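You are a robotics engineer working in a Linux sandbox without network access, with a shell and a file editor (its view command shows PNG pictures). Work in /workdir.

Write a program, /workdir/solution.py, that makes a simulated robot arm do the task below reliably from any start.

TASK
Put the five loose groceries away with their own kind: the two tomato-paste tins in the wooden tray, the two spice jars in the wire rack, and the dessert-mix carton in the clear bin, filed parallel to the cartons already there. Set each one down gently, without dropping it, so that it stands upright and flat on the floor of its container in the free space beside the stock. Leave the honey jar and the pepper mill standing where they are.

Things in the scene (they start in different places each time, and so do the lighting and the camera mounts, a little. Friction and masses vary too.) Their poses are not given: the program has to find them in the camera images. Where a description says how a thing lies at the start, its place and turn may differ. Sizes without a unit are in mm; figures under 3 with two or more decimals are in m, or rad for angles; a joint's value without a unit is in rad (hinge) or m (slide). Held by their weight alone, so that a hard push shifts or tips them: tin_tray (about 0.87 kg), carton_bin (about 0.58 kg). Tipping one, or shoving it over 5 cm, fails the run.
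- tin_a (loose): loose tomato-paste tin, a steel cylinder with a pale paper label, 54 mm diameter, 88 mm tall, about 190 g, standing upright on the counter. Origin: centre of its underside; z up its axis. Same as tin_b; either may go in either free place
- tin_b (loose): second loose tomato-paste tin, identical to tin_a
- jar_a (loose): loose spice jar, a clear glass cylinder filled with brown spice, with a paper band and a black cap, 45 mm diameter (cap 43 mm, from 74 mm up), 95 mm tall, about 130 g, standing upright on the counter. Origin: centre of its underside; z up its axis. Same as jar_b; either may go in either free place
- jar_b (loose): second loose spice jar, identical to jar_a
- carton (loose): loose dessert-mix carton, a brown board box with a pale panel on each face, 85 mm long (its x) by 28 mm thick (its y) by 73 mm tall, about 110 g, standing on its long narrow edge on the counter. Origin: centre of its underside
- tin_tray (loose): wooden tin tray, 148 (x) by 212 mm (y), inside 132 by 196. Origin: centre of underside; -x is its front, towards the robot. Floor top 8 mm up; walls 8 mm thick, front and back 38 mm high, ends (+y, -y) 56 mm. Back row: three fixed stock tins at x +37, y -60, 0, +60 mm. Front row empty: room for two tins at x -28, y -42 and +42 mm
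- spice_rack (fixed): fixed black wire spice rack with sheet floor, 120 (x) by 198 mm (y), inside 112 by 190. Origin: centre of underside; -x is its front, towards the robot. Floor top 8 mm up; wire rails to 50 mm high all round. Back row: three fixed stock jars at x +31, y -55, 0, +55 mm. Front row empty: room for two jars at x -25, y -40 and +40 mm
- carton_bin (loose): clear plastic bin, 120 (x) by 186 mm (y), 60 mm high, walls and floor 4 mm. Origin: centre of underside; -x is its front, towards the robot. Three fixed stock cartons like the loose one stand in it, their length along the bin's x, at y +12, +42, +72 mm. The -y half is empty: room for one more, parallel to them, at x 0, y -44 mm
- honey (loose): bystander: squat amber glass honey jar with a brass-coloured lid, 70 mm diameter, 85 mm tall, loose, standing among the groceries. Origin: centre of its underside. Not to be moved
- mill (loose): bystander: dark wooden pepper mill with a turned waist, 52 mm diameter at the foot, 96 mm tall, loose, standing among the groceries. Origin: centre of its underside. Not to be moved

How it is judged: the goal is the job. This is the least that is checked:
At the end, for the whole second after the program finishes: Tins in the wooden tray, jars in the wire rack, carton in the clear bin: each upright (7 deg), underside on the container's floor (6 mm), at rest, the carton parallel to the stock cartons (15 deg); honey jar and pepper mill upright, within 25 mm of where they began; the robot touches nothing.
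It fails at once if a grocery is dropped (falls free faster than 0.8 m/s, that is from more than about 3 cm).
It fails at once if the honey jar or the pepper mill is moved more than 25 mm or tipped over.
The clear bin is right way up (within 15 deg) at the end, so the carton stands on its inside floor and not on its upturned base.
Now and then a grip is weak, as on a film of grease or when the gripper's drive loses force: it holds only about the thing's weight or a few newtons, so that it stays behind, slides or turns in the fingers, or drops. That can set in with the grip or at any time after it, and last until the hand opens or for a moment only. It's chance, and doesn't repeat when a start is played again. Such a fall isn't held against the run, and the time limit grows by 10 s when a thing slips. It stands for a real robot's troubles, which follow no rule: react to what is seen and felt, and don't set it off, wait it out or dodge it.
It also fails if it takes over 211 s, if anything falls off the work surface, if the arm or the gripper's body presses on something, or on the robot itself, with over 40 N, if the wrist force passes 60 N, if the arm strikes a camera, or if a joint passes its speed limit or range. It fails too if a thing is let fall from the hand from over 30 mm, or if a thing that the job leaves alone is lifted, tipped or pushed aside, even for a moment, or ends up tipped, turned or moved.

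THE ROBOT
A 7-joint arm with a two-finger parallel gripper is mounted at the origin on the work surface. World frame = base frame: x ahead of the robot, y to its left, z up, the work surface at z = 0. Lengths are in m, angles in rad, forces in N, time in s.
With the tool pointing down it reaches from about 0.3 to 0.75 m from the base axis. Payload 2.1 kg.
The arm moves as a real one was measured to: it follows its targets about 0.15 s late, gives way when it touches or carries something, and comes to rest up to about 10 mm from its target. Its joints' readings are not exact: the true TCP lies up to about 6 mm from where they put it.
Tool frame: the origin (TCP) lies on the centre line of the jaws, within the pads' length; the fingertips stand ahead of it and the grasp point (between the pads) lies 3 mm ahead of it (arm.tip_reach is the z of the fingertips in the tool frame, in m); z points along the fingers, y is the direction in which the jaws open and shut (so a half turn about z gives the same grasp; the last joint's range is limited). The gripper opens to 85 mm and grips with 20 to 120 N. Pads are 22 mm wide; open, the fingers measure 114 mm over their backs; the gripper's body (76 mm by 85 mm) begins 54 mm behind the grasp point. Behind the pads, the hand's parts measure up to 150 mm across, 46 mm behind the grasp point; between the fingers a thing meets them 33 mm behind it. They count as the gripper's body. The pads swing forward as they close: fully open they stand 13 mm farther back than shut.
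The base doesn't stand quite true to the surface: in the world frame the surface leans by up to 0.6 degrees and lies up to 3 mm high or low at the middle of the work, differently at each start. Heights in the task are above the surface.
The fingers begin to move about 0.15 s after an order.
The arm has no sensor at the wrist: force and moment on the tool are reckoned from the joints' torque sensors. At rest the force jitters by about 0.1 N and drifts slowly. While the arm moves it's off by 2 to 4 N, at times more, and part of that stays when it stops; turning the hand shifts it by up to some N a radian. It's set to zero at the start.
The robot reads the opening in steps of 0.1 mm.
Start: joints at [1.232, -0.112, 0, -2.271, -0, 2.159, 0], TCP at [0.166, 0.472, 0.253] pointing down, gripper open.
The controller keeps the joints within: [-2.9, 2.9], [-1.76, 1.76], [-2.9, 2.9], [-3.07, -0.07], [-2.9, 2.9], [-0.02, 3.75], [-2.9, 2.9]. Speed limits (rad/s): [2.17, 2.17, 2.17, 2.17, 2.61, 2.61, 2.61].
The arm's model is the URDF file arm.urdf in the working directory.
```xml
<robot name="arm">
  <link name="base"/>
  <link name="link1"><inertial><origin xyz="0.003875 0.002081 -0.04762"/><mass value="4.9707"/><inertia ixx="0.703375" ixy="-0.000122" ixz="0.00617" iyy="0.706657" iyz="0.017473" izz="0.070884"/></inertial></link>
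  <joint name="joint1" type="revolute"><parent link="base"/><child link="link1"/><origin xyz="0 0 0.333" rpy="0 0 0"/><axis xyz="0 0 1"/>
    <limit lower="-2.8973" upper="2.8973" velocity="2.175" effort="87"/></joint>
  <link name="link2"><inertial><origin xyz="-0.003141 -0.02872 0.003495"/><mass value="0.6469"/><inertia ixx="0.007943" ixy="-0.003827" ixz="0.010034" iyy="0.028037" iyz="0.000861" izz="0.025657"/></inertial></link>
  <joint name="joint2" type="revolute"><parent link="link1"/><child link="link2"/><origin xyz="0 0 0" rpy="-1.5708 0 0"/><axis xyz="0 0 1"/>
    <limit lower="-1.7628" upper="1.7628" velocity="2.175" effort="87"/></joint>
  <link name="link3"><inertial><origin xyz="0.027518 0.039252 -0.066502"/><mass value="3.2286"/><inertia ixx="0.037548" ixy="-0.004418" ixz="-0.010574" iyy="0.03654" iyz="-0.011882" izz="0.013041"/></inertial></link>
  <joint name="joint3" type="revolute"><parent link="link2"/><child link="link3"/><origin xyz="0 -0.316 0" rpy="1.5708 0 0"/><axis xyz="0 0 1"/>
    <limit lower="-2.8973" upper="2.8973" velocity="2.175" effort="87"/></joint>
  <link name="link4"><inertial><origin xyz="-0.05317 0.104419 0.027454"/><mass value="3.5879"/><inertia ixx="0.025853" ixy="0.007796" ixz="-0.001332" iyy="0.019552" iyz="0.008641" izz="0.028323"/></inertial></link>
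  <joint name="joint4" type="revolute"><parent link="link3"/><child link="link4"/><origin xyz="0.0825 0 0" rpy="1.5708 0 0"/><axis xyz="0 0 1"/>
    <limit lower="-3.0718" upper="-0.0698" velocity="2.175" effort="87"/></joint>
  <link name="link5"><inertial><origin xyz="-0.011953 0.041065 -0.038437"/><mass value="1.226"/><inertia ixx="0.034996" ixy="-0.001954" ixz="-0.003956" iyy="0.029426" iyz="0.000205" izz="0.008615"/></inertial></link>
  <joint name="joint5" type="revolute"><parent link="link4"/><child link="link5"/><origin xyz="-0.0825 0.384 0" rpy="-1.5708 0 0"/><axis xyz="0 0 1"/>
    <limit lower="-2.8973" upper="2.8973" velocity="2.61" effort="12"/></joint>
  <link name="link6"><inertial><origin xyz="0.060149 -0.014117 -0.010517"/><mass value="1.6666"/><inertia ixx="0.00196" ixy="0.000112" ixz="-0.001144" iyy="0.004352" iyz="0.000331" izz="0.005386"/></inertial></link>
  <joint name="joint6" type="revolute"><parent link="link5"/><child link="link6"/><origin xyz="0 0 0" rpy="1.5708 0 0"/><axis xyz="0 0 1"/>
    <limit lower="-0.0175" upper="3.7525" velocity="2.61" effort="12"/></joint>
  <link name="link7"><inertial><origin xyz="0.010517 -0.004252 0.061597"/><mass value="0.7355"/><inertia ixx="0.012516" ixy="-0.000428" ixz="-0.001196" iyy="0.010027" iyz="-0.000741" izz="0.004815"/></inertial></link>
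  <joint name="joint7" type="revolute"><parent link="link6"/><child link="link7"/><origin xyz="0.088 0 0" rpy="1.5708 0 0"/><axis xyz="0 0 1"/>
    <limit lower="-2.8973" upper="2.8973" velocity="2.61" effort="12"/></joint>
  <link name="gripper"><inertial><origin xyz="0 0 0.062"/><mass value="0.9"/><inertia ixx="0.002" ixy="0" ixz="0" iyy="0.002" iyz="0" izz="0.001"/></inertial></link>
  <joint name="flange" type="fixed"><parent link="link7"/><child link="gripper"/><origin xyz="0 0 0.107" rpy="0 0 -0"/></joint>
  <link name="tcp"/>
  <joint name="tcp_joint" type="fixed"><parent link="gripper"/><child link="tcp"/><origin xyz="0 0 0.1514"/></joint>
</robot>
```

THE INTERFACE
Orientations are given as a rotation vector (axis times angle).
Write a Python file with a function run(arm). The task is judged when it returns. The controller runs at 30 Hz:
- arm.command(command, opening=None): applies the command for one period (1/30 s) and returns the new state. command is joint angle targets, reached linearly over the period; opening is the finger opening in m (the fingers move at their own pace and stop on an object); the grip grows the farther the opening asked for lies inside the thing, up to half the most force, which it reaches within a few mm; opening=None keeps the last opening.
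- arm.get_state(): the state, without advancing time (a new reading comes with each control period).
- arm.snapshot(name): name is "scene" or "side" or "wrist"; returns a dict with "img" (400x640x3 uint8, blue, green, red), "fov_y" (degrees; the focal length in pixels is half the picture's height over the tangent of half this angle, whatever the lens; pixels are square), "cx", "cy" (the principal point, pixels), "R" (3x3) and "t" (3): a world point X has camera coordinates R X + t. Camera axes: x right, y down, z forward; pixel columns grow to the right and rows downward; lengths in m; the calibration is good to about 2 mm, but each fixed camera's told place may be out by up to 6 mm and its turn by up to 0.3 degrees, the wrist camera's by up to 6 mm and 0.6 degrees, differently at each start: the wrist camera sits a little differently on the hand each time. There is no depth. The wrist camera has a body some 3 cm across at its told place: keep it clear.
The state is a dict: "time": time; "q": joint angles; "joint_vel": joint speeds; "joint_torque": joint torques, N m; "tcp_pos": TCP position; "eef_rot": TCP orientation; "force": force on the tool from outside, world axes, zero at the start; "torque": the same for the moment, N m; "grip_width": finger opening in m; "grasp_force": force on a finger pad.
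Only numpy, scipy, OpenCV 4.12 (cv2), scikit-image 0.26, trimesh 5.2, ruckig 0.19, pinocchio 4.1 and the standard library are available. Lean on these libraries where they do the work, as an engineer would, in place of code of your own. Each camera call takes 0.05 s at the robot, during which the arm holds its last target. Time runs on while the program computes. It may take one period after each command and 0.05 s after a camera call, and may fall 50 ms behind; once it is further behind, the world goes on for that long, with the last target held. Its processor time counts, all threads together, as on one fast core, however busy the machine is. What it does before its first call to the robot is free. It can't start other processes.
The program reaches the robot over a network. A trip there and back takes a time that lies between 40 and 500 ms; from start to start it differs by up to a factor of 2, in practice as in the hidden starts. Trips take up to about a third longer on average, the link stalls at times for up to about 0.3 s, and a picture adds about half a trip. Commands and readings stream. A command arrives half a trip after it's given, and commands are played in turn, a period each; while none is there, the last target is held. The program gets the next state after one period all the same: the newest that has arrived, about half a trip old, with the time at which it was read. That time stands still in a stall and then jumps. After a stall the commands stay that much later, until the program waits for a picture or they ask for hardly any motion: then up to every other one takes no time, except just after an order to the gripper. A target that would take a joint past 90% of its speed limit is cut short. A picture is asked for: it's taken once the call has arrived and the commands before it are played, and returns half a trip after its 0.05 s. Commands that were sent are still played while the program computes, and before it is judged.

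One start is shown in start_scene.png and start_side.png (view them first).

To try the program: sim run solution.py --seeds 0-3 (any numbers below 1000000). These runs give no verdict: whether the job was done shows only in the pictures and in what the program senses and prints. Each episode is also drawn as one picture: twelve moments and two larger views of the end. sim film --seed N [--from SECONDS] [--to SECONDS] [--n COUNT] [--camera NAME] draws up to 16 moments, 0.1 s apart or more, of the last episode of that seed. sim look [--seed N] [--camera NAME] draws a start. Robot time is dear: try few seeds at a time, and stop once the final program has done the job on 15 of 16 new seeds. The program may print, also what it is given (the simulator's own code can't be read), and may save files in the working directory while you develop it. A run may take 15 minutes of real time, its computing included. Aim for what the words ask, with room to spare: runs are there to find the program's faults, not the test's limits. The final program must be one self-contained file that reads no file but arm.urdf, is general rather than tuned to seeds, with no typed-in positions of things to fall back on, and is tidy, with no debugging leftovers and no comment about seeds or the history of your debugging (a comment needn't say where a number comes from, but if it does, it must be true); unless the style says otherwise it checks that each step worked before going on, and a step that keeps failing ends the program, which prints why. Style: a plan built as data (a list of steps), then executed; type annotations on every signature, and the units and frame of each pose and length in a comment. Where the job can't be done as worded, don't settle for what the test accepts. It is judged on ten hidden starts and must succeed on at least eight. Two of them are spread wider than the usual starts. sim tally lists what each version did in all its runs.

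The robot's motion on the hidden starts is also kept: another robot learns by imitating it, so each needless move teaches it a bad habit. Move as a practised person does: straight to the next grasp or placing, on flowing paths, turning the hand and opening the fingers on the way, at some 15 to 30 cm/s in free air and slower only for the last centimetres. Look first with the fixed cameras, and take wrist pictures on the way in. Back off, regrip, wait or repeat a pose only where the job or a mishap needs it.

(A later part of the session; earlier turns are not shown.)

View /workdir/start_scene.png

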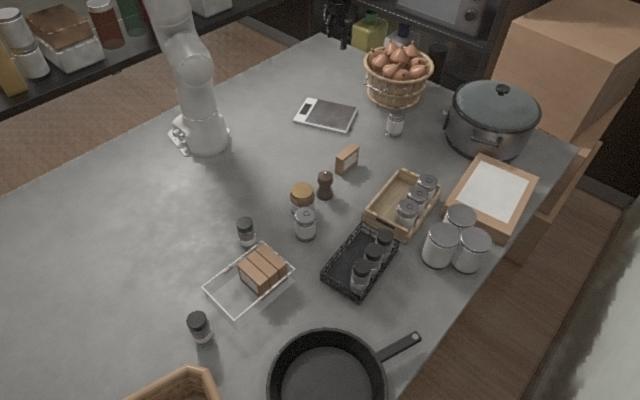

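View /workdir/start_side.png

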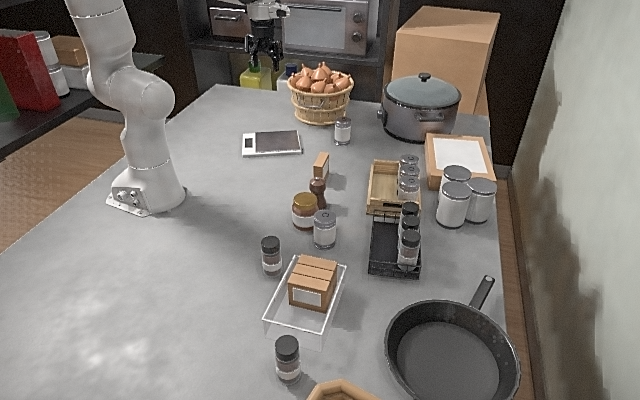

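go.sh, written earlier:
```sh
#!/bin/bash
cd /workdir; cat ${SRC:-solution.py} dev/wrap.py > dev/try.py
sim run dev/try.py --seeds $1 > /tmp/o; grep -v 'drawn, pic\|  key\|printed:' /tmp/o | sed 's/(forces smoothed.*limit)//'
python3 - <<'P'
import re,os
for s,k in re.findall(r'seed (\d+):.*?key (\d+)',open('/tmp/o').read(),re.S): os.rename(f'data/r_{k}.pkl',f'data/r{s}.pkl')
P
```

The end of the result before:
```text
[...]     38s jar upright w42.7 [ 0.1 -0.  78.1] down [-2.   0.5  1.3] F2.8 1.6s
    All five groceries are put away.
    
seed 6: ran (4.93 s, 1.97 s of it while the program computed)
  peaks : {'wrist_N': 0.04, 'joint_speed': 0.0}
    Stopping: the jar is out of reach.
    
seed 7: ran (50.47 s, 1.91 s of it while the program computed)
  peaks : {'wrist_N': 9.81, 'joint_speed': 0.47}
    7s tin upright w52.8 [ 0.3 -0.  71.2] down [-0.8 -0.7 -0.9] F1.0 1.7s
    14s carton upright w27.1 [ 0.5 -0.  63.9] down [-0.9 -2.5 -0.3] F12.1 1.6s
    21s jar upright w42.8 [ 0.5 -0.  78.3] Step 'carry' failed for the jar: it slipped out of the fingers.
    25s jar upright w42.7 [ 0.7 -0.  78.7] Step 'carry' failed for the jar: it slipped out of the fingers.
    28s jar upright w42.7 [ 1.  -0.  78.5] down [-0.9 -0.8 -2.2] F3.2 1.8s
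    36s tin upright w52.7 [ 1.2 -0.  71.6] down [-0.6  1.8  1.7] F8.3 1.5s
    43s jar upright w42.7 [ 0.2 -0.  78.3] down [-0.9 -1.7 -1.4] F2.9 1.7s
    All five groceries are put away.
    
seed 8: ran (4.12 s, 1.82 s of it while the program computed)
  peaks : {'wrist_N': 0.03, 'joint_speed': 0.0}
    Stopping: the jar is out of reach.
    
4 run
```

```bash
cd /workdir; python3 dev/l.py 5 5.6 8 2; echo; python3 dev/l.py 7 20.4 22.4 1 | cut -c1-100; echo;  python3 dev/l.py 7 24.4 26 1; echo; python3 dev/l.py 5 24.8 27.4 1; sim film --seed 7 --from 20.5 --to 27 --n 16 --camera wrist
```

```text
grasp 5.66 zd 77.1 z 94.4 [-1.7 -2.5] [ 3.  -3.1 -1. ] o 80 w 80.0 g 0.0
grasp 5.72 zd 77.1 z 89.4 [-1.3 -2.2] [ 4.4 -3.1  0.1] o 40 w 80.0 g 0.0
grasp 5.78 zd 77.1 z 85.2 [-1.1 -1.9] [ 3.9 -2.7  0.9] o 40 w 80.0 g 0.0
grasp 5.86 zd 77.1 z 81.9 [-0.9 -1.8] [ 3.4 -2.8  1.1] o 40 w 80.0 g 0.0
grasp 5.92 zd 77.1 z 80.0 [-0.8 -1.7] [ 3.3 -2.3  0.7] o 40 w 80.0 g 0.0
grasp 5.99 zd 77.1 z 79.0 [-0.7 -1.6] [ 3.8 -1.7  1.2] o 40 w 80.0 g 0.0
grasp 6.06 zd 77.1 z 78.6 [-0.6 -1.5] [ 4.1 -1.6  1.2] o 40 w 80.0 g 0.0
grasp 6.12 zd 77.1 z 78.5 [-0.6 -1.5] [ 4.  -1.7  1.1] o 40 w 77.6 g 0.0
grasp 6.19 zd 77.1 z 78.4 [-0.7 -1.5] [ 3.8 -1.7  1.3] o 40 w 68.6 g 0.0
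grasp 6.26 zd 77.1 z 78.3 [-0.6 -1.5] [4.6 0.7 1.9] o 40 w 59.1 g 0.2
carry 6.32 zd 77.2 z 79.1 [-0.2 -0.9] [5.2 0.6 1. ] o 40 w 52.7 g 64.2
carry 6.38 zd 79.5 z 78.8 [-0.2 -1. ] [ 2.2 -4.5 15.3] o 40 w 52.7 g 66.6
carry 6.45 zd 79.4 z 78.8 [-0.1 -0.9] [ 3.3 -1.5  4.5] o 40 w 52.7 g 65.1
carry 6.53 zd 79.3 z 78.8 [-0.1 -0.7] [ 3.4 -1.4  4.3] o 40 w 52.7 g 65.1
carry 6.59 zd 79.0 z 78.8 [ 0.  -0.3] [ 3.4 -1.4  4.3] o 40 w 52.7 g 65.1
carry 6.63 zd 78.8 z 78.8 [ 0.1 -0.1] [ 3.4 -1.5  4.2] o 40 w 52.7 g 65.1
carry 6.72 zd 78.8 z 78.9 [0.2 0.1] [ 3.2 -1.6 -0.4] o 40 w 52.7 g 64.8
carry 6.79 zd 79.6 z 78.9 [0.2 0.1] [ 3.8 -1.3 -0.5] o 40 w 52.7 g 64.7
carry 6.87 zd 84.2 z 78.9 [0.2 0.1] [ 3.5 -1.3 -0.7] o 40 w 52.7 g 64.7
carry 6.92 zd 95.2 z 79.0 [0.2 0.1] [ 3.4 -1.3 -0.8] o 40 w 52.7 g 64.7
carry 6.99 zd 111.6 z 78.9 [ 0.4 -0.2] [ 3.4 -0.9 -0.9] o 40 w 52.7 g 64.7
carry 7.06 zd 130.1 z 79.0 [ 0.6 -0.5] [ 3.3 -1.2 -1.3] o 40 w 52.7 g 64.7
carry 7.12 zd 148.8 z 79.0 [ 0.8 -0.7] [ 3.1 -1.5 -1.9] o 40 w 52.7 g 64.6
carry 7.17 zd 167.3 z 79.6 [ 0.9 -0.5] [ 2.9 -1.7 -2.9] o 40 w 52.7 g 64.6
carry 7.26 zd 184.3 z 85.7 [0.6 2.8] [ 2.4 -3.  -5. ] o 40 w 52.7 g 64.6
carry 7.33 zd 197.3 z 97.0 [-2.  11.4] [ 2.  -2.3 -5.2] o 40 w 52.7 g 64.6
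carry 7.39 zd 205.3 z 114.1 [-7.6 25.2] [ 4.1 -2.5 -5.3] o 40 w 52.7 g 64.6
carry 7.46 zd 209.4 z 134.2 [-15.7  41.3] [ 3.1 -1.1 -2.9] o 40 w 52.7 g 64.6
carry 7.52 zd 212.0 z 152.4 [-25.1  57.2] [ 3.6  0.  -2.6] o 40 w 52.7 g 64.6
carry 7.59 zd 214.1 z 174.5 [-35.2  71.8] [ 2.4 -1.4 -2.3] o 40 w 52.7 g 64.6
carry 7.66 zd 215.8 z 191.0 [-44.   83.8] [ 1.7  0.3 -1.2] o 40 w 52.7 g 64.6
carry 7.72 zd 217.2 z 203.0 [-50.1  91.3] [ 0.3  0.  -0.9] o 40 w 52.7 g 64.6
carry 7.78 zd 218.4 z 209.5 [-53.4  96. ] [ 0.6  1.1 -0.8] o 40 w 52.7 g 64.6
carry 7.84 zd 219.5 z 212.6 [-54.4  98. ] [ 2.5 -1.  -2.3] o 40 w 52.7 g 64.6
carry 7.92 zd 220.3 z 214.0 [-50.5  92.3] [ 1.9 -1.1 -1.7] o 40 w 52.7 g 64.6
carry 7.99 zd 221.1 z 214.5 [-49.8  91.5] [ 4.1 -1.2 -2.8] o 40 w 52.7 g 64.5

grasp 20.41 zd 83.6 z 115.4 [-3.4 -0.7] [-0.9 -2.1  0.7] o 71 w 71.0 g 0.0
grasp 20.45 zd 83.4 z 110.1 [-3.2 -0.7] [-0.8 -2.   0.7] o 71 w 71.0 g 0.0
grasp 20.48 zd 83.3 z 106.2 [-3.  -0.6] [-0.9 -1.9  1.3] o 71 w 71.0 g 0.0
grasp 20.51 zd 83.3 z 103.6 [-2.8 -0.5] [-0.4 -2.5  1.6] o 71 w 71.0 g 0.0
grasp 20.55 zd 83.3 z 99.5 [-2.5 -0.4] [-0.7 -2.   1.9] o 31 w 71.0 g 0.0
grasp 20.58 zd 83.3 z 96.6 [-2.3 -0.3] [-0.6 -1.9  1.6] o 31 w 71.0 g 0.0
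grasp 20.62 zd 83.3 z 93.9 [-2.1 -0.2] [-0.1 -2.1  1. ] o 31 w 71.0 g 0.0
grasp 20.65 zd 83.3 z 91.5 [-1.9 -0.1] [-0.3 -1.8  1.5] o 31 w 71.0 g 0.0
grasp 20.68 zd 83.3 z 89.4 [-1.8 -0.1] [-0.5 -2.3  1.2] o 31 w 71.0 g 0.0
grasp 20.72 zd 83.3 z 87.7 [-1.6 -0. ] [-1.1 -2.4  1.1] o 31 w 71.0 g 0.0
grasp 20.73 zd 83.3 z 87.0 [-1.6  0. ] [-1.1 -2.8  1.5] o 31 w 71.0 g 0.0
grasp 20.78 zd 83.3 z 85.2 [-1.4  0.1] [-1.  -2.1  1.5] o 31 w 71.0 g 0.0
grasp 20.81 zd 83.3 z 84.7 [-1.3  0.1] [-0.7 -1.8  1.3] o 31 w 71.0 g 0.0
grasp 20.84 zd 83.3 z 84.2 [-1.3  0.1] [-0.5 -1.8  1.5] o 31 w 71.0 g 0.0
grasp 20.88 zd 83.3 z 83.9 [-1.2  0.2] [-0.5 -1.8  1.7] o 31 w 71.0 g 0.0
grasp 20.91 zd 83.3 z 83.8 [-1.1  0.2] [-0.6 -1.7  1.7] o 31 w 71.0 g 0.0
grasp 20.93 zd 83.3 z 83.8 [-1.1  0.2] [-0.7 -1.7  1.7] o 31 w 71.0 g 0.0
grasp 20.98 zd 83.3 z 83.9 [-1.1  0.2] [-0.5 -1.8  1.8] o 31 w 65.2 g 0.0
grasp 21.02 zd 83.3 z 83.8 [-1.1  0.2] [-0.6 -1.6  1.8] o 31 w 60.5 g 0.0
grasp 21.05 zd 83.3 z 83.8 [-1.1  0.2] [-0.7 -1.9  1.8] o 31 w 55.6 g 0.0
grasp 21.07 zd 83.3 z 83.8 [-1.1  0.2] [-0.8 -1.7  1.8] o 31 w 51.8 g 0.0
grasp 21.10 zd 83.3 z 83.9 [-1.1  0.2] [-1.  -4.1  4.9] o 31 w 48.1 g 1.9
grasp 21.15 zd 83.3 z 84.6 [-0.5  0.4] [ 0.9 -2.   2.8] o 31 w 42.8 g 61.3
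carry 21.18 zd 83.4 z 84.8 [-0.2  0.6] [ 0.3 -2.4  1.6] o 31 w 42.8 g 61.0
carry 21.22 zd 84.0 z 84.4 [-0.5  0.4] [-1.2 -3.4  4.1] o 31 w 42.8 g 61.6
carry 21.25 zd 85.6 z 84.4 [-0.4  0.4] [-0.9 -3.1  5. ] o 31 w 42.8 g 61.5
carry 21.27 zd 88.6 z 84.4 [-0.4  0.4] [-0.9 -3.3  4.7] o 31 w 42.8 g 61.5
carry 21.32 zd 93.3 z 84.4 [-0.5  0.4] [-0.8 -3.3  4.8] o 31 w 42.8 g 61.5
carry 21.35 zd 99.6 z 84.4 [-0.4  0.4] [-0.9 -3.1  4.7] o 31 w 42.8 g 61.5
carry 21.38 zd 107.4 z 84.3 [-0.5  0.4] [-0.3 -2.8  1.5] o 31 w 43.7 g 31.9
carry 21.40 zd 116.1 z 84.2 [-0.6  0.4] [-0.3 -2.9  1.5] o 31 w 44.1 g 19.9
carry 21.43 zd 125.3 z 83.9 [-0.8  0.3] [-0.5 -2.6  2.9] o 31 w 44.7 g 7.1
carry 21.48 zd 134.6 z 83.7 [-0.8  0.3] [-0.3 -2.3  3. ] o 31 w 44.7 g 6.5
carry 21.51 zd 143.9 z 83.7 [-0.8  0.3] [-0.4 -2.4  2.6] o 31 w 44.7 g 5.9
carry 21.54 zd 153.3 z 83.7 [-0.8  0.3] [-0.2 -2.3  2.7] o 31 w 44.7 g 5.9
carry 21.58 zd 162.6 z 83.8 [-0.8  0.3] [-0.4 -2.4  1.6] o 31 w 44.7 g 5.7
carry 21.62 zd 171.8 z 84.1 [-0.6  0.6] [-0.7 -2.9  0.3] o 31 w 44.7 g 5.6
carry 21.65 zd 180.8 z 85.2 [-0.1  1.4] [-1.3 -2.7 -1.1] o 31 w 44.7 g 5.4
carry 21.68 zd 189.2 z 87.5 [0.8 3.3] [-0.9 -2.3 -2. ] o 31 w 44.7 g 4.8
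carry 21.72 zd 196.7 z 91.4 [1.6 6.6] [-1.  -2.8 -2.7] o 31 w 44.7 g 3.7
carry 21.74 zd 203.0 z 95.4 [ 1.9 11.3] [-0.5 -2.7 -2.8] o 31 w 44.7 g 2.3
carry 21.77 zd 207.9 z 102.3 [ 2.4 17.8] [ 0.  -2.1 -3.1] o 31 w 42.7 g 2.7
carry 21.82 zd 211.6 z 112.9 [ 2.8 25.8] [ 0.9 -1.9 -2.6] o 31 w 42.6 g 5.3
carry 21.85 zd 214.3 z 122.6 [ 2.5 34.5] [ 0.7 -1.4 -1.2] o 31 w 41.8 g 0.0
carry 21.88 zd 216.3 z 133.0 [ 1.7 43.6] [ 1.2 -2.1 -1.1] o 31 w 36.6 g 0.0
carry 21.91 zd 217.7 z 141.0 [ 0.9 50.4] [ 1.5 -1.6 -1.3] o 31 w 32.7 g 0.0
carry 21.95 zd 218.7 z 154.4 [ 0.3 54.8] [ 0.6 -2.  -1. ] o 31 w 31.1 g 0.0
carry 21.98 zd 219.2 z 165.0 [-0.5 56.9] [ 0.4 -1.8 -0.4] o 31 w 31.0 g 0.0
inspect 22.01 zd 219.1 z 172.7 [-0.9 56.6] [ 0.2 -1.1  0.2] o 31 w 31.0 g 0.0
inspect 22.05 zd 218.6 z 184.7 [-1.7 55.3] [-0.1 -1.3  0.7] o 71 w 31.0 g 0.0
inspect 22.08 zd 217.4 z 193.4 [-2.3 52.5] [-0.5  0.6  0.4] o 71 w 31.0 g 0.0
inspect 22.12 zd 215.2 z 201.0 [-2.5 47.5] [-0.9 -0.1  0.3] o 71 w 31.0 g 0.0
inspect 22.14 zd 211.8 z 205.9 [-2.1 41.2] [-1.4  0.4  0.2] o 71 w 31.0 g 0.0
inspect 22.19 zd 207.2 z 213.3 [-1.  27.5] [-2.2  1.3  1. ] o 71 w 31.0 g 0.0
inspect 22.21 zd 201.8 z 215.2 [ 0.2 18.7] [-1.9  2.6  1.6] o 71 w 31.0 g 0.0
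inspect 22.23 zd 195.9 z 216.8 [1.7 9.2] [-0.9  1.2  1.6] o 71 w 31.0 g 0.0
inspect 22.26 zd 190.0 z 219.3 [ 3.9 -5. ] [-0.2 -1.7  1.5] o 71 w 31.0 g 0.0
inspect 22.32 zd 184.4 z 221.9 [  7.3 -25.9] [ 0.2 -4.4  2.3] o 71 w 31.0 g 0.0
inspect 22.35 zd 179.3 z 222.2 [  8.7 -34.6] [ 0.6 -5.3  1.9] o 71 w 31.0 g 0.0
inspect 22.38 zd 174.6 z 222.1 [  9.9 -42.2] [ 0.6 -5.   1.7] o 71 w 31.0 g 0.0

grasp 24.42 zd 83.6 z 84.6 [-1.3  0.8] [-0.8 -1.2  0.3] o 31 w 71.0 g 0.0
grasp 24.43 zd 83.6 z 84.5 [-1.3  0.8] [-0.8 -1.5  0.1] o 31 w 70.5 g 0.0
grasp 24.48 zd 83.6 z 84.5 [-1.3  0.8] [-1.  -1.4  0.1] o 31 w 64.0 g 0.0
grasp 24.52 zd 83.6 z 84.5 [-1.3  0.8] [-0.9 -1.5  0.2] o 31 w 59.3 g 0.0
grasp 24.56 zd 83.6 z 84.5 [-1.3  0.8] [-1.  -1.3  0.4] o 31 w 53.0 g 0.0
grasp 24.58 zd 83.6 z 84.5 [-1.3  0.8] [-1.1 -1.3  0.1] o 31 w 49.3 g 0.0
grasp 24.62 zd 83.6 z 84.5 [-1.3  0.8] [-4.3 -1.9 12.6] o 31 w 44.3 g 12.0
grasp 24.65 zd 83.6 z 85.3 [-0.6  1. ] [-1.1 -1.4  1.8] o 31 w 42.7 g 61.0
carry 24.68 zd 83.7 z 85.3 [-0.5  1.1] [-1.3 -1.9 -0.1] o 31 w 42.7 g 60.9
carry 24.71 zd 84.4 z 85.0 [-0.8  1. ] [-2.6 -2.8  7.4] o 31 w 42.7 g 62.0
carry 24.73 zd 86.0 z 85.0 [-0.7  1. ] [-1.6 -2.   3.6] o 31 w 42.7 g 61.4
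carry 24.77 zd 89.0 z 84.9 [-0.7  1. ] [-1.7 -2.   3.9] o 31 w 42.7 g 61.4
carry 24.82 zd 93.6 z 84.9 [-0.7  1. ] [-1.6 -2.1  3.9] o 31 w 42.7 g 61.4
carry 24.85 zd 100.0 z 85.0 [-0.7  1. ] [-1.6 -2.1  3.9] o 31 w 42.7 g 61.4
carry 24.88 zd 107.7 z 84.9 [-0.7  1. ] [-0.6 -1.9  0.4] o 31 w 43.7 g 32.0
carry 24.91 zd 116.4 z 84.7 [-0.9  0.9] [-0.5 -2.1  0.3] o 31 w 44.2 g 16.2
carry 24.94 zd 125.6 z 84.4 [-1.1  0.9] [-0.3 -1.7  1.7] o 31 w 44.7 g 5.9
carry 24.96 zd 134.9 z 84.3 [-1.1  0.9] [-0.2 -1.7  2.3] o 31 w 44.7 g 5.7
carry 25.02 zd 144.3 z 84.1 [-1.1  0.9] [-0.3 -2.1  1.9] o 31 w 44.8 g 4.3
carry 25.05 zd 153.6 z 84.2 [-1.1  0.9] [-0.4 -2.1  1.8] o 31 w 44.8 g 4.3
carry 25.08 zd 162.9 z 84.2 [-1.1  0.9] [-0.5 -2.1  1.2] o 31 w 44.8 g 4.3
carry 25.11 zd 172.2 z 84.4 [-1.   1.1] [-0.7 -2.5  0.4] o 31 w 44.8 g 4.2
carry 25.15 zd 181.2 z 85.6 [-0.4  2. ] [-0.9 -2.3 -0.7] o 31 w 44.8 g 4.0
carry 25.18 zd 189.6 z 88.0 [0.5 3.9] [-0.6 -2.2 -2.7] o 31 w 44.8 g 3.5
carry 25.21 zd 197.0 z 90.7 [1.1 7.1] [-1.2 -2.2 -2.5] o 31 w 44.8 g 2.9
carry 25.23 zd 203.3 z 94.5 [ 1.4 11.8] [-0.8 -2.1 -2.1] o 31 w 44.8 g 1.9
carry 25.28 zd 208.2 z 104.8 [ 2.6 18.6] [ 0.1 -1.3 -2.4] o 31 w 42.6 g 7.4
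carry 25.30 zd 211.9 z 109.0 [ 2.  26.1] [ 0.1 -2.1 -1.9] o 31 w 42.6 g 6.2
carry 25.35 zd 214.6 z 123.1 [ 2.3 35.1] [ 1.1 -1.7  0.3] o 31 w 42.2 g 0.0
carry 25.38 zd 216.5 z 133.5 [ 1.6 44.2] [ 0.7 -2.  -0.4] o 31 w 37.2 g 0.0
carry 25.42 zd 218.0 z 144.2 [ 0.9 51. ] [-0.2 -2.5  0.7] o 31 w 32.2 g 0.0
carry 25.44 zd 219.0 z 152.3 [ 0.2 55.4] [ 0.1 -1.9  1. ] o 31 w 31.2 g 0.0
carry 25.48 zd 219.4 z 162.9 [-0.4 57.5] [ 0.4 -2.1  1.9] o 31 w 31.0 g 0.0
inspect 25.49 zd 219.3 z 168.1 [-0.7 57.2] [-0.3 -1.7  0.9] o 31 w 31.0 g 0.0
inspect 25.55 zd 218.9 z 185.1 [-1.7 55.5] [-1.  -1.1  2.2] o 71 w 31.0 g 0.0
inspect 25.58 zd 217.7 z 193.8 [-2.2 52.5] [-0.1 -0.5  2.5] o 71 w 31.0 g 0.0
inspect 25.62 zd 215.5 z 201.4 [-2.4 47.4] [-1.4 -0.3  1. ] o 71 w 31.0 g 0.0
inspect 25.64 zd 212.0 z 206.2 [-2. 41.] [-1.1 -0.3  0.8] o 71 w 31.0 g 0.0
inspect 25.68 zd 207.5 z 212.6 [-1.  29.2] [0.1 1.3 2.2] o 71 w 31.0 g 0.0
inspect 25.73 zd 202.0 z 217.1 [ 0.8 14.3] [-1.  -0.3  1.7] o 71 w 31.0 g 0.0
inspect 25.75 zd 196.1 z 219.1 [2.7 2.4] [-1.1 -2.2  1.1] o 71 w 31.0 g 0.0
inspect 25.78 zd 190.2 z 221.0 [  5.  -11.6] [-1.8 -2.3  0.7] o 71 w 31.0 g 0.0
inspect 25.82 zd 184.6 z 222.1 [  7.1 -24.2] [ 0.7 -3.2  0.7] o 71 w 31.0 g 0.0
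inspect 25.84 zd 179.4 z 222.4 [  8.6 -33.3] [ 0.7 -4.5  1.2] o 71 w 31.0 g 0.0
inspect 25.88 zd 174.8 z 222.4 [  9.8 -41.4] [ 0.6 -4.3 -0.3] o 71 w 31.0 g 0.0
inspect 25.92 zd 170.7 z 221.6 [ 10.2 -47. ] [ 0.9 -3.6 -0. ] o 71 w 31.0 g 0.0
inspect 25.94 zd 167.2 z 220.8 [  9.9 -50. ] [ 0.5 -3.   0.2] o 71 w 31.6 g 0.0
inspect 25.98 zd 164.5 z 218.8 [  8.1 -50.7] [-0.3 -3.8  1.1] o 71 w 37.0 g 0.0

lower 24.96 zd 190.1 z 192.3 [ 1.5 -0.3] [ 3.1 -1.3 -1.7] o 15 w 27.0 g 59.0
lower 24.99 zd 189.5 z 192.7 [ 1.8 -0.4] [ 3.3 -1.8 -1.8] o 15 w 27.0 g 59.0
lower 25.02 zd 187.9 z 193.0 [ 2.1 -0.5] [ 3.3 -1.5 -1.4] o 15 w 27.0 g 59.0
lower 25.06 zd 184.9 z 193.1 [ 2.2 -0.7] [ 3.4 -1.4 -1.6] o 15 w 27.0 g 59.0
lower 25.09 zd 180.3 z 193.2 [ 2.2 -0.9] [ 3.7 -1.8 -1.8] o 15 w 27.0 g 59.0
lower 25.12 zd 174.0 z 193.2 [ 2.2 -1.1] [ 3.7 -1.8 -1.5] o 15 w 27.0 g 59.0
lower 25.15 zd 166.4 z 193.2 [ 2.2 -1.2] [ 3.5 -1.8 -1.8] o 15 w 27.0 g 59.0
lower 25.19 zd 158.1 z 193.2 [ 2.1 -1.3] [ 3.7 -1.8 -1.6] o 15 w 27.0 g 59.0
lower 25.23 zd 149.7 z 193.2 [ 2.1 -1.4] [ 3.7 -1.9 -1.8] o 15 w 27.0 g 59.0
lower 25.25 zd 141.6 z 193.2 [ 2.1 -1.5] [ 3.6 -1.9 -1.9] o 15 w 27.0 g 59.0
lower 25.28 zd 134.1 z 193.2 [ 2.1 -1.5] [ 3.6 -1.8 -1.7] o 15 w 27.0 g 59.0
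lower 25.32 zd 127.2 z 193.2 [ 2.1 -1.5] [ 3.5 -1.7 -1.6] o 15 w 27.0 g 59.0
lower 25.36 zd 120.9 z 192.8 [ 1.9 -1.6] [ 4.  -1.4 -0.7] o 15 w 27.0 g 59.0
lower 25.40 zd 115.2 z 191.3 [ 1.4 -1.6] [ 3.8 -2.   0.4] o 15 w 27.0 g 59.0
lower 25.43 zd 110.1 z 189.0 [ 0.7 -1.4] [ 4.  -1.9  1.9] o 15 w 27.0 g 59.0
lower 25.46 zd 105.4 z 186.3 [-0. -1.] [ 3.6 -1.6  1.6] o 15 w 27.0 g 59.0
lower 25.49 zd 101.2 z 181.3 [-0.9 -0.5] [ 3.8 -1.4  1.7] o 15 w 27.0 g 59.0
lower 25.52 zd 97.4 z 176.5 [-1.5 -0.2] [ 2.5 -1.9  3. ] o 15 w 27.0 g 59.0
lower 25.54 zd 94.0 z 171.0 [-2.   0.1] [ 2.4 -2.   2. ] o 15 w 27.0 g 59.0
lower 25.60 zd 90.9 z 156.1 [-2.9  0.7] [ 2.3 -2.   0.5] o 15 w 27.0 g 59.0
lower 25.62 zd 88.1 z 149.4 [-3.2  0.8] [ 2.4 -1.1  0.9] o 15 w 27.0 g 59.0
lower 25.66 zd 85.5 z 140.5 [-3.3  0.9] [ 3.  -1.6 -0.3] o 15 w 27.0 g 59.0
lower 25.68 zd 83.2 z 134.3 [-3.3  0.9] [ 3.5 -0.2 -0.8] o 15 w 27.0 g 59.0
lower 25.71 zd 81.1 z 128.4 [-3.3  0.8] [ 3.6 -0.8 -1.2] o 15 w 27.0 g 59.0
lower 25.76 zd 79.2 z 118.2 [-3.   0.6] [ 2.5 -1.7 -1.2] o 15 w 27.0 g 59.0
lower 25.78 zd 77.6 z 113.9 [-2.8  0.4] [ 2.2 -2.4 -1.6] o 15 w 27.0 g 59.0
lower 25.82 zd 76.1 z 108.9 [-2.4  0.2] [ 2.3 -2.2 -1.4] o 15 w 27.0 g 59.0
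lower 25.85 zd 74.7 z 104.7 [-2.2 -0. ] [ 2.2 -1.1 -0.6] o 15 w 27.0 g 59.0
lower 25.88 zd 73.5 z 101.2 [-1.9 -0.2] [ 2.6 -1.7 -0.5] o 15 w 27.0 g 59.0
lower 25.93 zd 72.3 z 97.5 [-1.7 -0.4] [ 3.  -1.3 -0.5] o 15 w 27.0 g 59.0
lower 25.96 zd 71.1 z 94.9 [-1.6 -0.4] [ 3.8 -1.5 -0.4] o 15 w 27.0 g 59.0
lower 25.99 zd 70.0 z 92.5 [-1.5 -0.5] [ 3.6 -1.6 -1.1] o 15 w 27.0 g 59.0
lower 26.01 zd 68.9 z 91.4 [-1.5 -0.5] [ 4.2 -1.8 -1.4] o 15 w 27.0 g 59.0
lower 26.05 zd 67.9 z 88.8 [-1.6 -0.5] [ 3.6 -1.5 -0.2] o 15 w 27.0 g 59.0
lower 26.09 zd 66.9 z 86.2 [-1.6 -0.4] [ 3.2 -1.4 -0.1] o 15 w 27.0 g 59.0
lower 26.12 zd 66.1 z 84.8 [-1.7 -0.4] [ 3.8 -1.8 -0.5] o 15 w 27.0 g 59.0
lower 26.14 zd 65.2 z 83.4 [-1.7 -0.4] [ 3.7 -1.8 -0. ] o 15 w 27.0 g 59.0
lower 26.18 zd 64.4 z 81.2 [-1.8 -0.4] [ 3.6 -1.9  0.3] o 15 w 27.0 g 59.0
lower 26.23 zd 63.5 z 79.2 [-1.8 -0.4] [ 3.6 -1.8 -0.4] o 15 w 27.0 g 59.0
lower 26.27 zd 62.7 z 77.4 [-1.8 -0.4] [ 3.6 -1.6 -0.7] o 15 w 27.0 g 59.0
lower 26.29 zd 61.9 z 76.4 [-1.7 -0.4] [ 3.6 -1.5 -0.9] o 15 w 27.0 g 59.0
lower 26.33 zd 61.0 z 74.8 [-1.7 -0.4] [ 3.9 -2.  -0.5] o 15 w 27.0 g 59.0
lower 26.34 zd 60.2 z 74.5 [-1.7 -0.4] [ 4.1 -1.5 -0.4] o 15 w 27.0 g 59.0
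lower 26.38 zd 59.4 z 73.2 [-1.7 -0.4] [ 4.  -1.   0.1] o 15 w 27.0 g 59.0
lower 26.42 zd 58.6 z 71.8 [-1.7 -0.4] [ 4.5 -1.2 -0.3] o 15 w 27.0 g 59.0
lower 26.43 zd 57.9 z 71.2 [-1.7 -0.4] [ 4.2 -1.2 -0.4] o 15 w 27.0 g 59.0
lower 26.49 zd 57.3 z 69.4 [-1.7 -0.4] [ 4.  -0.7  1.5] o 15 w 27.0 g 59.4
lower 26.51 zd 56.9 z 69.2 [-1.5 -0.6] [ 0.5  0.9 12.6] o 15 w 27.0 g 60.5
release 26.56 zd 56.9 z 69.3 [-1.4 -0.6] [ 2.8 -0.1  4.9] o 41 w 27.0 g 59.5
release 26.59 zd 58.0 z 69.3 [-1.4 -0.6] [ 2.9 -0.1  5.5] o 41 w 27.0 g 59.6
release 26.62 zd 59.2 z 69.3 [-1.4 -0.6] [2.9 0.  5.6] o 41 w 27.0 g 59.5
release 26.66 zd 60.3 z 69.2 [-1.5 -0.6] [ 2.9 -0.1  5.6] o 41 w 27.0 g 59.6
release 26.69 zd 61.5 z 69.2 [-1.5 -0.6] [2.8 0.  6.2] o 41 w 27.0 g 59.6
release 26.72 zd 62.6 z 69.2 [-1.5 -0.6] [2.8 0.  6.8] o 41 w 27.0 g 59.7
release 26.75 zd 63.8 z 69.2 [-1.5 -0.6] [2.6 0.1 7.5] o 41 w 27.0 g 59.8
release 26.78 zd 64.9 z 69.2 [-1.5 -0.6] [2.5 0.2 8. ] o 41 w 27.0 g 59.9
release 26.82 zd 66.1 z 69.1 [-1.5 -0.6] [2.5 0.2 8.6] o 41 w 27.0 g 60.0
release 26.85 zd 67.2 z 69.1 [-1.5 -0.6] [2.5 0.3 8.6] o 41 w 27.0 g 60.0
release 26.89 zd 67.2 z 69.1 [-1.5 -0.6] [2.4 0.3 8.8] o 41 w 27.0 g 60.0
release 26.93 zd 67.2 z 69.1 [-1.5 -0.6] [2.5 0.3 8.8] o 41 w 27.0 g 60.0
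release 26.96 zd 67.2 z 69.1 [-1.5 -0.6] [ 4.5 -0.9  1.5] o 41 w 28.4 g 1.1
release 26.99 zd 67.2 z 68.7 [-1.6 -0.4] [ 4.3 -0.9  0.8] o 41 w 32.9 g 0.0
grasp 27.02 zd 67.4 z 68.4 [-1.8 -0.4] [ 4.3 -0.8  0.3] o 41 w 36.5 g 0.0
grasp 27.05 zd 68.0 z 68.0 [-2.  -0.2] [ 4.5 -1.2 -0.2] o 41 w 40.1 g 0.0
grasp 27.09 zd 69.6 z 67.9 [-2.  -0.2] [ 4.4 -1.   0.2] o 41 w 40.6 g 0.0
grasp 27.12 zd 72.6 z 67.9 [-2.  -0.2] [ 4.7 -1.2  0.5] o 41 w 40.6 g 0.0
grasp 27.16 zd 77.3 z 67.9 [-2.  -0.2] [ 4.5 -1.1 -0. ] o 41 w 40.6 g 0.0
grasp 27.19 zd 83.6 z 67.9 [-2.1 -0.2] [ 4.8 -1.2  0.3] o 41 w 40.6 g 0.0
grasp 27.21 zd 91.3 z 67.9 [-2.  -0.2] [ 4.6 -1.   0.3] o 41 w 40.6 g 0.0
grasp 27.24 zd 100.0 z 67.9 [-2.  -0.2] [ 4.5 -1.3  0.3] o 41 w 40.6 g 0.0
grasp 27.27 zd 109.2 z 67.9 [-2.1 -0.2] [ 4.3 -1.2  0.1] o 41 w 40.6 g 0.0
grasp 27.32 zd 118.6 z 67.9 [-2.  -0.2] [ 4.5 -1.3  0.3] o 41 w 40.6 g 0.0
grasp 27.36 zd 127.9 z 67.9 [-2.  -0.3] [ 4.6 -1.1  0.2] o 41 w 40.6 g 0.0
grasp 27.39 zd 137.0 z 68.0 [-1.8 -0.7] [ 4.3 -1.2  0.1] o 41 w 40.6 g 0.0
picture: /workdir/pics/part_0_7.png
```

```bash
cd /workdir; python3 - <<'E'
import sys;sys.path.insert(0,'dev');from ed import edit
s=open('solution.py').read()
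def between(a,b): i=s.index(a);return s[i:s.index(b,i)]
edit(
('import Counter','import Counter, deque'),
('(np.hypot(x, y) < 0.8) &','(np.hypot(x, y) < 0.77) &'),
('RIGHTED = {"tipped"','RIGHTED = {"upright": ("upright", 0.0), "tipped"'),
(between('def arch(','def flowing'),'''def arch(start: Array, end: Array) -> Array:
    """Stances along a low arc between two stances, bowed outwards where it would pass near the base."""
    angles = np.linspace(0, np.pi, 21)
    stances = start + np.outer((1 - np.cos(angles)) / 2, end - start)
    rise = max(min(0.025, 0.15 * np.linalg.norm((end - start)[:2])) - 0.25 * abs(end[2] - start[2]), 0)  # m
    radii = np.linalg.norm(stances[:, :2], axis=1)
    bow = 1.2 * max(min(0.36, radii[0], radii[-1]) - radii.min(), 0)  # m
    stances[:, :2] *= (1 + bow * np.sin(angles) ** 2 / radii)[:, None]
    stances[:, 2] += rise * np.sin(angles)
    return stances


'''),
('''    remaining = lengths.sum() - np.cumsum(lengths) + lengths / 2
    speeds = np.clip(arrival + 3.0 * (remaining - creep), arrival, CRUISE)
''','''    covered = np.cumsum(lengths) - lengths / 2
    slowing = arrival + 3.0 * np.maximum(lengths.sum() - covered - creep, 0)
    speeds = np.minimum(np.minimum(0.1 + 5.0 * covered, slowing), CRUISE)
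'''),
('''            for pose in map(stance_pose, np.linspace(a, b, 9)[1:]):''','''            for pose in map(stance_pose, arch(a, b)[1::2]):'''),
('.max() > 0.7:','.max() > 0.9:'),
('''    def locate_again(''','''    def tell_ends(self, view: View, thing: Thing, screens: Sequence[Body]) -> None:
        """Settle from a close view which end of a fallen thing is its top."""
        place, scores = self.place(thing), []
        for turn in (0, np.pi):
            pose = self.ground(place + UP * turn, thing.floor) @ resting(thing.kind, thing.posture)
            points, normals = view.outline(*self.apparent(view, thing.shape, pose), screens)
            scores.append(view.edge_score(points, normals, lattice(0.006, 0.0005)).max())
        self.mean[self._rows(thing)] = place + UP * np.pi * np.argmax(scores)

    def locate_again('''),
(between('    def choose_spot','    def plan('),'''    def open_spots(self, thing: Thing) -> Array:
        """x, y (m, world) of open counter in front of the containers, nearest to the hand first."""
        row = np.array([self.scene.place(other) for other in self.scene.things if other.kind in CONTAINERS])
        x, y = np.mgrid[0.36:row[:, 0].mean():0.03, row[:, 1].min():row[:, 1].max():0.03].reshape(2, -1)
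        spots = np.c_[x, y, 0 * x]
        for other in self.scene.others(thing):
            beyond = np.abs(unapply(self.under(other), spots)) - extent(other.kind, other.posture) / 2
            spots = spots[beyond[:, :2].max(1) > 0.065]
        return spots[np.argsort(np.linalg.norm(spots[:, :2] - self.driver.stance[:2], axis=1)), :2]

    def righting_spot(self, thing: Thing) -> Array:
        """x, y (m) and yaw (rad), world, at which the leaning hand can stand the held thing up."""
        posture, extra_yaw = RIGHTED[thing.posture]
        local, yaw = resting(thing.kind, posture) @ np.linalg.inv(self.grip), self.scene.place(thing)[2] + extra_yaw
        for spot, turn in itertools.product(self.open_spots(thing)[:24:2], sorted(range(-180, 180, 30), key=abs)):
            place = np.r_[spot, yaw + np.radians(turn)]
            pose = self.scene.ground(place) @ local
            way = [raised(self.driver.stance, OVERHEAD), raised(pose_stance(pose), OVERHEAD), pose_stance(pose)]
            if self.room(thing, pose, thing.width + 0.012) > 0.01 and self.driver.can_reach(way):
                return place
        raise GiveUp(f"there is no room to stand the {thing.kind} up")

    def refuge(self, step: Step) -> Array | None:
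        """x, y (m) and yaw (rad), world, to set a weakly held thing down; None if its slot is about as near."""
        here = self.driver.stance
        places = [self.scene.place(step.thing), *(np.r_[spot, here[3]] for spot in self.open_spots(step.thing)[:1])]
        distances = [np.linalg.norm(place[:2] - here[:2]) for place in places]
        if np.linalg.norm(self.slot_place(step.thing.kind, step.slot)[:2] - here[:2]) < min(distances) + 0.08:
            return None
        return places[np.argmin(distances)]

'''),
('''        for thing in todo:
            if thing.posture''','''        if self.held and self.weak:
            return [Step(action, self.held, None) for action in ("lower", "release")]
        for thing in todo:
            if thing.posture'''),
('at which it is to be righted\n','where it is to go on the counter\n        self.weak = False                  # it must be set down there at once\n'),
(between('    def travel(','    def give_way'),'''    def travel(self, corners: Iterable[Array], arrival: float = 0.12, opening: float | None = None,
               alarm: Callable[[], bool] = lambda: False) -> None:
        """Move through stances to arrive at a speed in m/s, setting the opening (m) once clear of things."""
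        driver = self.driver
        forces: deque[Array] = deque([np.zeros(3)] * 7, maxlen=7)  # N, world axes

        def bumped() -> bool:
            return bool(np.linalg.norm(np.median(forces, axis=0)) > BUMP)

        def trouble() -> bool:
            if opening is not None and driver.stance[2] > HOVER - 0.01:
                driver.opening = opening
            forces.append(driver.state["force"])
            return self.emptied() or alarm() or (bumped() and driver.state["time"] > started + ECHO / 2)

        started = driver.state["time"]
        if not driver.follow(flowing([driver.stance, *corners], arrival), trouble):
            self.check_held()
            if not bumped():
                raise Mishap("the grip has gone weak")
            self.give_way()
            raise Mishap("the hand bumped into something")

'''),
(between('        # The pads have centred','    def lower('),'''        # The pads have centred and squared the thing; how it sits along them is as measured.
        turn = grasp.stance[3]
        x, _, z, _, pitch = pose_stance(np.linalg.inv(self.under(thing) @ planar(yaw=turn)) @ self.true_hand())
        if thing.posture == "upright":  # by its symmetry it may as well face the way the hand does
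            self.scene.put(thing, self.scene.place(thing) + UP * turn, 0.003)
            turn = 0.0
        hand = planar(yaw=turn) @ stance_pose([x, 0, z, 0, pitch])  # level frame under the thing
        self.grip = np.linalg.inv(hand) @ resting(thing.kind, thing.posture)
        self.held, self.weak, driver.load = thing, False, GROCERIES[thing.kind].weight
        self.scene.located.remove(thing)

    def carry(self, step: Step) -> None:
        """Take the thing to above its destination and look at both; break off if the grip goes weak."""
        driver, thing = self.driver, step.thing

        def must_land() -> bool:
            if step.slot is not None and driver.state["grasp_force"] < FIRM:
                refuge = self.refuge(step)
                if refuge is not None:
                    self.spot, self.weak = refuge, True
            return self.weak

        def overhead(stance: Array) -> Array:
            lowest = apply(stance_pose(stance) @ self.grip, thing.shape.corners)[:, 2].min()  # m, world z
            return raised(stance, max(OVERHEAD - lowest, 0))

        if step.slot is None:
            self.spot = self.righting_spot(thing)
        self.travel(arch(overhead(driver.stance), overhead(self.goal(step))), alarm=must_land)
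        self.check_grip(self.look())

'''),
('''[driver.stance, raised(goal, 0.105), goal, raised(goal, -0.012)], 0.025, 0.013)''','''[driver.stance, above(goal, driver.stance[2] - 0.01), raised(goal, -0.012)], 0.022, 0.013)'''),
('np.linspace(a, b, 12) for','np.linspace(a, b, 40) for'),
('''        if self.emptied() and driver.state["tcp_pos"][2] < goal[2] + 0.06 and step.slot is not None:
            self.scene.put(step.thing, self.slot_place(step.thing.kind, step.slot), 0.007)
''',''),
('''> goal[2] + 0.012:''','''> goal[2] + 0.02:'''),
('''    def check_held(self) -> None:
        if self.emptied():
            thing, self.held, self.driver.load = self.held, None, 0.0
            self.scene.put(thing, self.scene.place(thing), 0.007)
            raise Mishap("it slipped out of the fingers")
''','''    def check_held(self) -> None:
        """Raise a mishap if the held thing is gone."""
        if self.emptied():
            thing, self.held, self.driver.load = self.held, None, 0.0
            place = self.scene.place(thing)
            if np.linalg.norm(self.true_hand()[:2, 3] - place[:2]) > 0.04:
                raise Lost("it fell out of the fingers")
            self.scene.put(thing, place, 0.007)
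            raise Mishap("it slipped out and stayed behind")
'''),
('''        self.look()
        if not step.thing.sighted:''','''        self.look()
        V = self.fixed_views(); print([(t.kind, t.sighted, [round(self.scene.measure(v, t, self.scene.bodies(v, self.scene.others(t))), 2) for v in V]) for t in self.groceries])  # DEBUG
        if not step.thing.sighted:'''),
('''        if usual > 0.55:''','''        print("u%.2f" % usual, end=" ")  # DEBUG
        if usual > 0.55:'''),
)
E
dev/go.sh 8-15
```

```text
seed 8: ran (59.25 s, 1.9 s of it while the program computed)
  peaks : {'wrist_N': 11.48, 'joint_speed': 0.6}
    7s tin upright w52.8 [ 0.7 -0.  70.9] u0.63 down [-0.9 -1.   1. ] F1.1 1.9s
    15s jar upright w43.3 [ 0.4 -0.  77.9] u0.63 down [-1.   1.4 -0.1] F1.6 1.8s
    23s carton upright w27.1 [ 0.4 -0.  63.1] u0.65 down [-1.3 -1.7 -1.1] F3.4 1.9s
    30s tin upright w52.8 [ 0.8 -0.  71.4] Step 'carry' failed for the tin: the grip has gone weak.
    down [-0.5  0.9  2.6] F9.6 1.4s
    36s tin upright w52.8 [ 1.1 -0.  71.1] u0.77 down [-1.4 -1.   0.8] F3.5 1.9s
    44s jar upright w42.8 [ 1.2 -0.  78.8] Step 'carry' failed for the jar: the grip has gone weak.
    down [-0.2  0.1  4.3] F2.2 1.9s
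    50s jar upright w42.8 [ 1.3 -0.  78.9] u0.62 down [-1.8  1.  -2. ] F8.1 1.7s
    [('carton', True, [0.95, 0.96]), ('jar', True, [0.55, 0.69]), ('jar', True, [0.61, 0.87]), ('tin', False, [0.84, 0.86]), ('tin', True, [0.86, 0.95])]
    All five groceries are put away.
    
seed 9: ran (46.8 s, 1.89 s of it while the program computed)
  peaks : {'wrist_N': 9.95, 'joint_speed': 0.5}
    6s tin upright w52.7 [ 0.6 -0.  71.7] u0.69 down [-0.4  0.3  2.4] F1.5 1.7s
    16s jar upright w42.8 [ 0.5 -0.  79.3] u0.74 down [ 0.   1.8 -2.2] F1.2 1.8s
    25s carton upright w27.1 [ 3.2 -0.  62.5] u0.82 down [-1.  -0.2 -0.6] F3.7 1.8s
    32s jar upright w42.7 [ 1.6 -0.  77.9] u0.69 down [-1.  -1.9  0.2] F12.7 1.7s
    39s tin upright w52.7 [ 0.5 -0.  71.7] u0.70 down [-1.1 -1.3 -0.1] F2.8 1.8s
    [('carton', True, [0.92, 0.49]), ('jar', True, [0.75, 0.85]), ('jar', True, [0.74, 0.69]), ('tin', True, [0.81, 0.81]), ('tin', True, [0.89, 0.91])]
    All five groceries are put away.
    
seed 10: ran (46.89 s, 2.13 s of it while the program computed)
  peaks : {'wrist_N': 9.98, 'joint_speed': 0.55}
    7s tin upright w52.9 [-0.2 -0.  71.6] u0.70 down [-0.9 -1.  -0.3] F15.6 1.8s
    15s tin upright w52.9 [ 0.6 -0.  71.6] u0.81 down [-0.6 -0.9 -2.2] F4.1 1.9s
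    21s jar upright w42.9 [ 0.7 -0.  78.6] u0.69 down [-0.9 -0.8 -1.3] F2.5 1.9s
    29s carton upright w27.1 [-1.3 -0.  63.2] u0.75 down [-1.8  0.4  1.1] F3.2 1.8s
    38s jar upright w42.8 [ 1.2 -0.  78.6] u0.65 down [-0.6 -0.9 -0.3] F2.3 1.8s
    [('carton', False, [0.83, 0.97]), ('jar', True, [0.74, 0.81]), ('jar', True, [0.75, 0.88]), ('tin', True, [0.87, 0.87]), ('tin', True, [0.83, 0.9])]
    All five groceries are put away.
    
seed 11: ran (50.83 s, 2.01 s of it while the program computed)
  peaks : {'wrist_N': 20.92, 'joint_speed': 0.6}
    7s jar upright w42.4 [ 2.1 -0.  79.2] u0.68 down [-0.1 -1.5  4.1] F4.8 1.8s
    15s tin upright w53.0 [ 0.9 -0.  70.7] u0.54 The tin has shifted in the fingers; allowing for it.
    down [1.2 3.5 9.4] F7.9 1.9s
    23s tin upright w53.0 [ 2.5 -0.  70.6] u0.56 down [-0.5  0.4  2.4] F17.8 1.7s
    30s jar upright w43.3 [ 1.  -0.  77.6] u0.55 The jar has shifted in the fingers; allowing for it.
    u0.77 Step 'lower' failed for the jar: it met something above the floor.
    u0.63 u0.61 Step 'lower' failed for the jar: it met something above the floor.
    u0.61 u0.71 Step 'lower' failed for the jar: it met something above the floor.
    u0.62 u0.74 Step 'lower' failed for the jar: it met something above the floor.
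    u0.60 u0.76 Step 'lower' failed for the jar: it met something above the floor.
    Stopping: 'lower' keeps failing for the jar: it met something above the floor.
    
seed 12: ran (45.11 s, 1.95 s of it while the program computed)
  peaks : {'wrist_N': 10.54, 'joint_speed': 0.54}
    7s tin upright w52.8 [-0.3 -0.  72. ] u0.67 down [-1.4 -1.9  2.1] F7.3 1.6s
    15s jar upright w42.9 [ 0.6 -0.  78.3] u0.70 down [-0.6  1.4 -1.4] F9.1 1.7s
    22s jar upright w42.8 [ 0.  -0.  78.2] u0.71 down [-0.9  1.1 -0.3] F12.5 1.7s
    28s tin upright w52.8 [ 0.5 -0.  71.1] u0.74 down [-1.3 -1.3  0.4] F2.3 1.8s
    36s carton upright w27.1 [-0.9 -0.  63.2] u0.88 down [-1.9  1.8 -0.6] F4.4 1.8s
    [('carton', True, [0.9, 0.85]), ('jar', True, [0.79, 0.85]), ('jar', True, [0.78, 0.72]), ('tin', True, [0.81, 0.91]), ('tin', False, [0.95, 0.82])]
    All five groceries are put away.
    
seed 13: ran (45.05 s, 1.62 s of it while the program computed)
  peaks : {'wrist_N': 10.19, 'joint_speed': 0.57}
    6s jar upright w43.0 [ 0.4 -0.  78.2] u0.71 down [-0.5 -1.  -2.3] F9.7 1.8s
    14s tin upright w53.0 [ 1.6 -0.  70.6] u0.73 down [-1.2  1.3  1.7] F14.2 1.6s
    21s tin upright w53.0 [ 4.4 -0.  71.5] u0.72 down [ 0.1 -2.2 -0.9] F2.6 2.0s
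    29s carton upright w27.1 [ 1.5 -0.  62.6] u0.73 down [-1.7 -0.3  0.2] F4.7 1.8s
    37s jar upright w42.8 [ 0.5 -0.  78.6] u0.75 down [0.2 1.4 0.2] F2.6 1.9s
    [('carton', True, [0.9, 0.96]), ('jar', True, [0.75, 0.79]), ('jar', True, [0.74, 0.77]), ('tin', True, [0.8, 0.84]), ('tin', True, [0.81, 0.88])]
    All five groceries are put away.
    
seed 14: ran (45.78 s, 1.91 s of it while the program computed)
  peaks : {'wrist_N': 10.3, 'joint_speed': 0.57}
    6s tin upright w52.7 [ 0.7 -0.  72.3] u0.76 down [-0.9 -0.3  2.3] F8.2 1.6s
    15s carton upright w27.0 [-1.6 -0.  63.5] u0.73 down [-1.3 -0.6  0.5] F11.3 1.6s
    24s tin upright w52.7 [ 1. -0. 72.] u0.74 down [0.2 2.  0.9] F7.6 1.6s
    31s jar upright w42.8 [ 0.9 -0.  78.3] u0.58 down [-0.9  0.5 -0. ] F2.2 1.8s
    39s jar upright w42.7 [ 0.1 -0.  78.5] u0.63 down [-1.6  0.   0.1] F10.1 1.6s
    [('carton', True, [0.83, 0.99]), ('jar', True, [0.61, 0.81]), ('jar', True, [0.76, 0.86]), ('tin', False, [0.87, 0.94]), ('tin', True, [0.78, 0.91])]
    All five groceries are put away.
    
seed 15: ran (12.52 s, 2.11 s of it while the program computed)
  peaks : {'wrist_N': 7.56, 'joint_speed': 0.52}
    6s jar upright w42.7 [-0.  -0.  79.1] u0.54 The jar has shifted in the fingers; allowing for it.
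    Step 'lower' failed for the jar: the way leads out of the arm's reach.
    Step 'carry' failed for the jar: the way leads out of the arm's reach.
    Step 'carry' failed for the jar: the way leads out of the arm's reach.
    Step 'carry' failed for the jar: the way leads out of the arm's reach.
    Step 'carry' failed for the jar: the way leads out of the arm's reach.
    Stopping: 'carry' keeps failing for the jar: the way leads out of the arm's reach.
    
8 run
```

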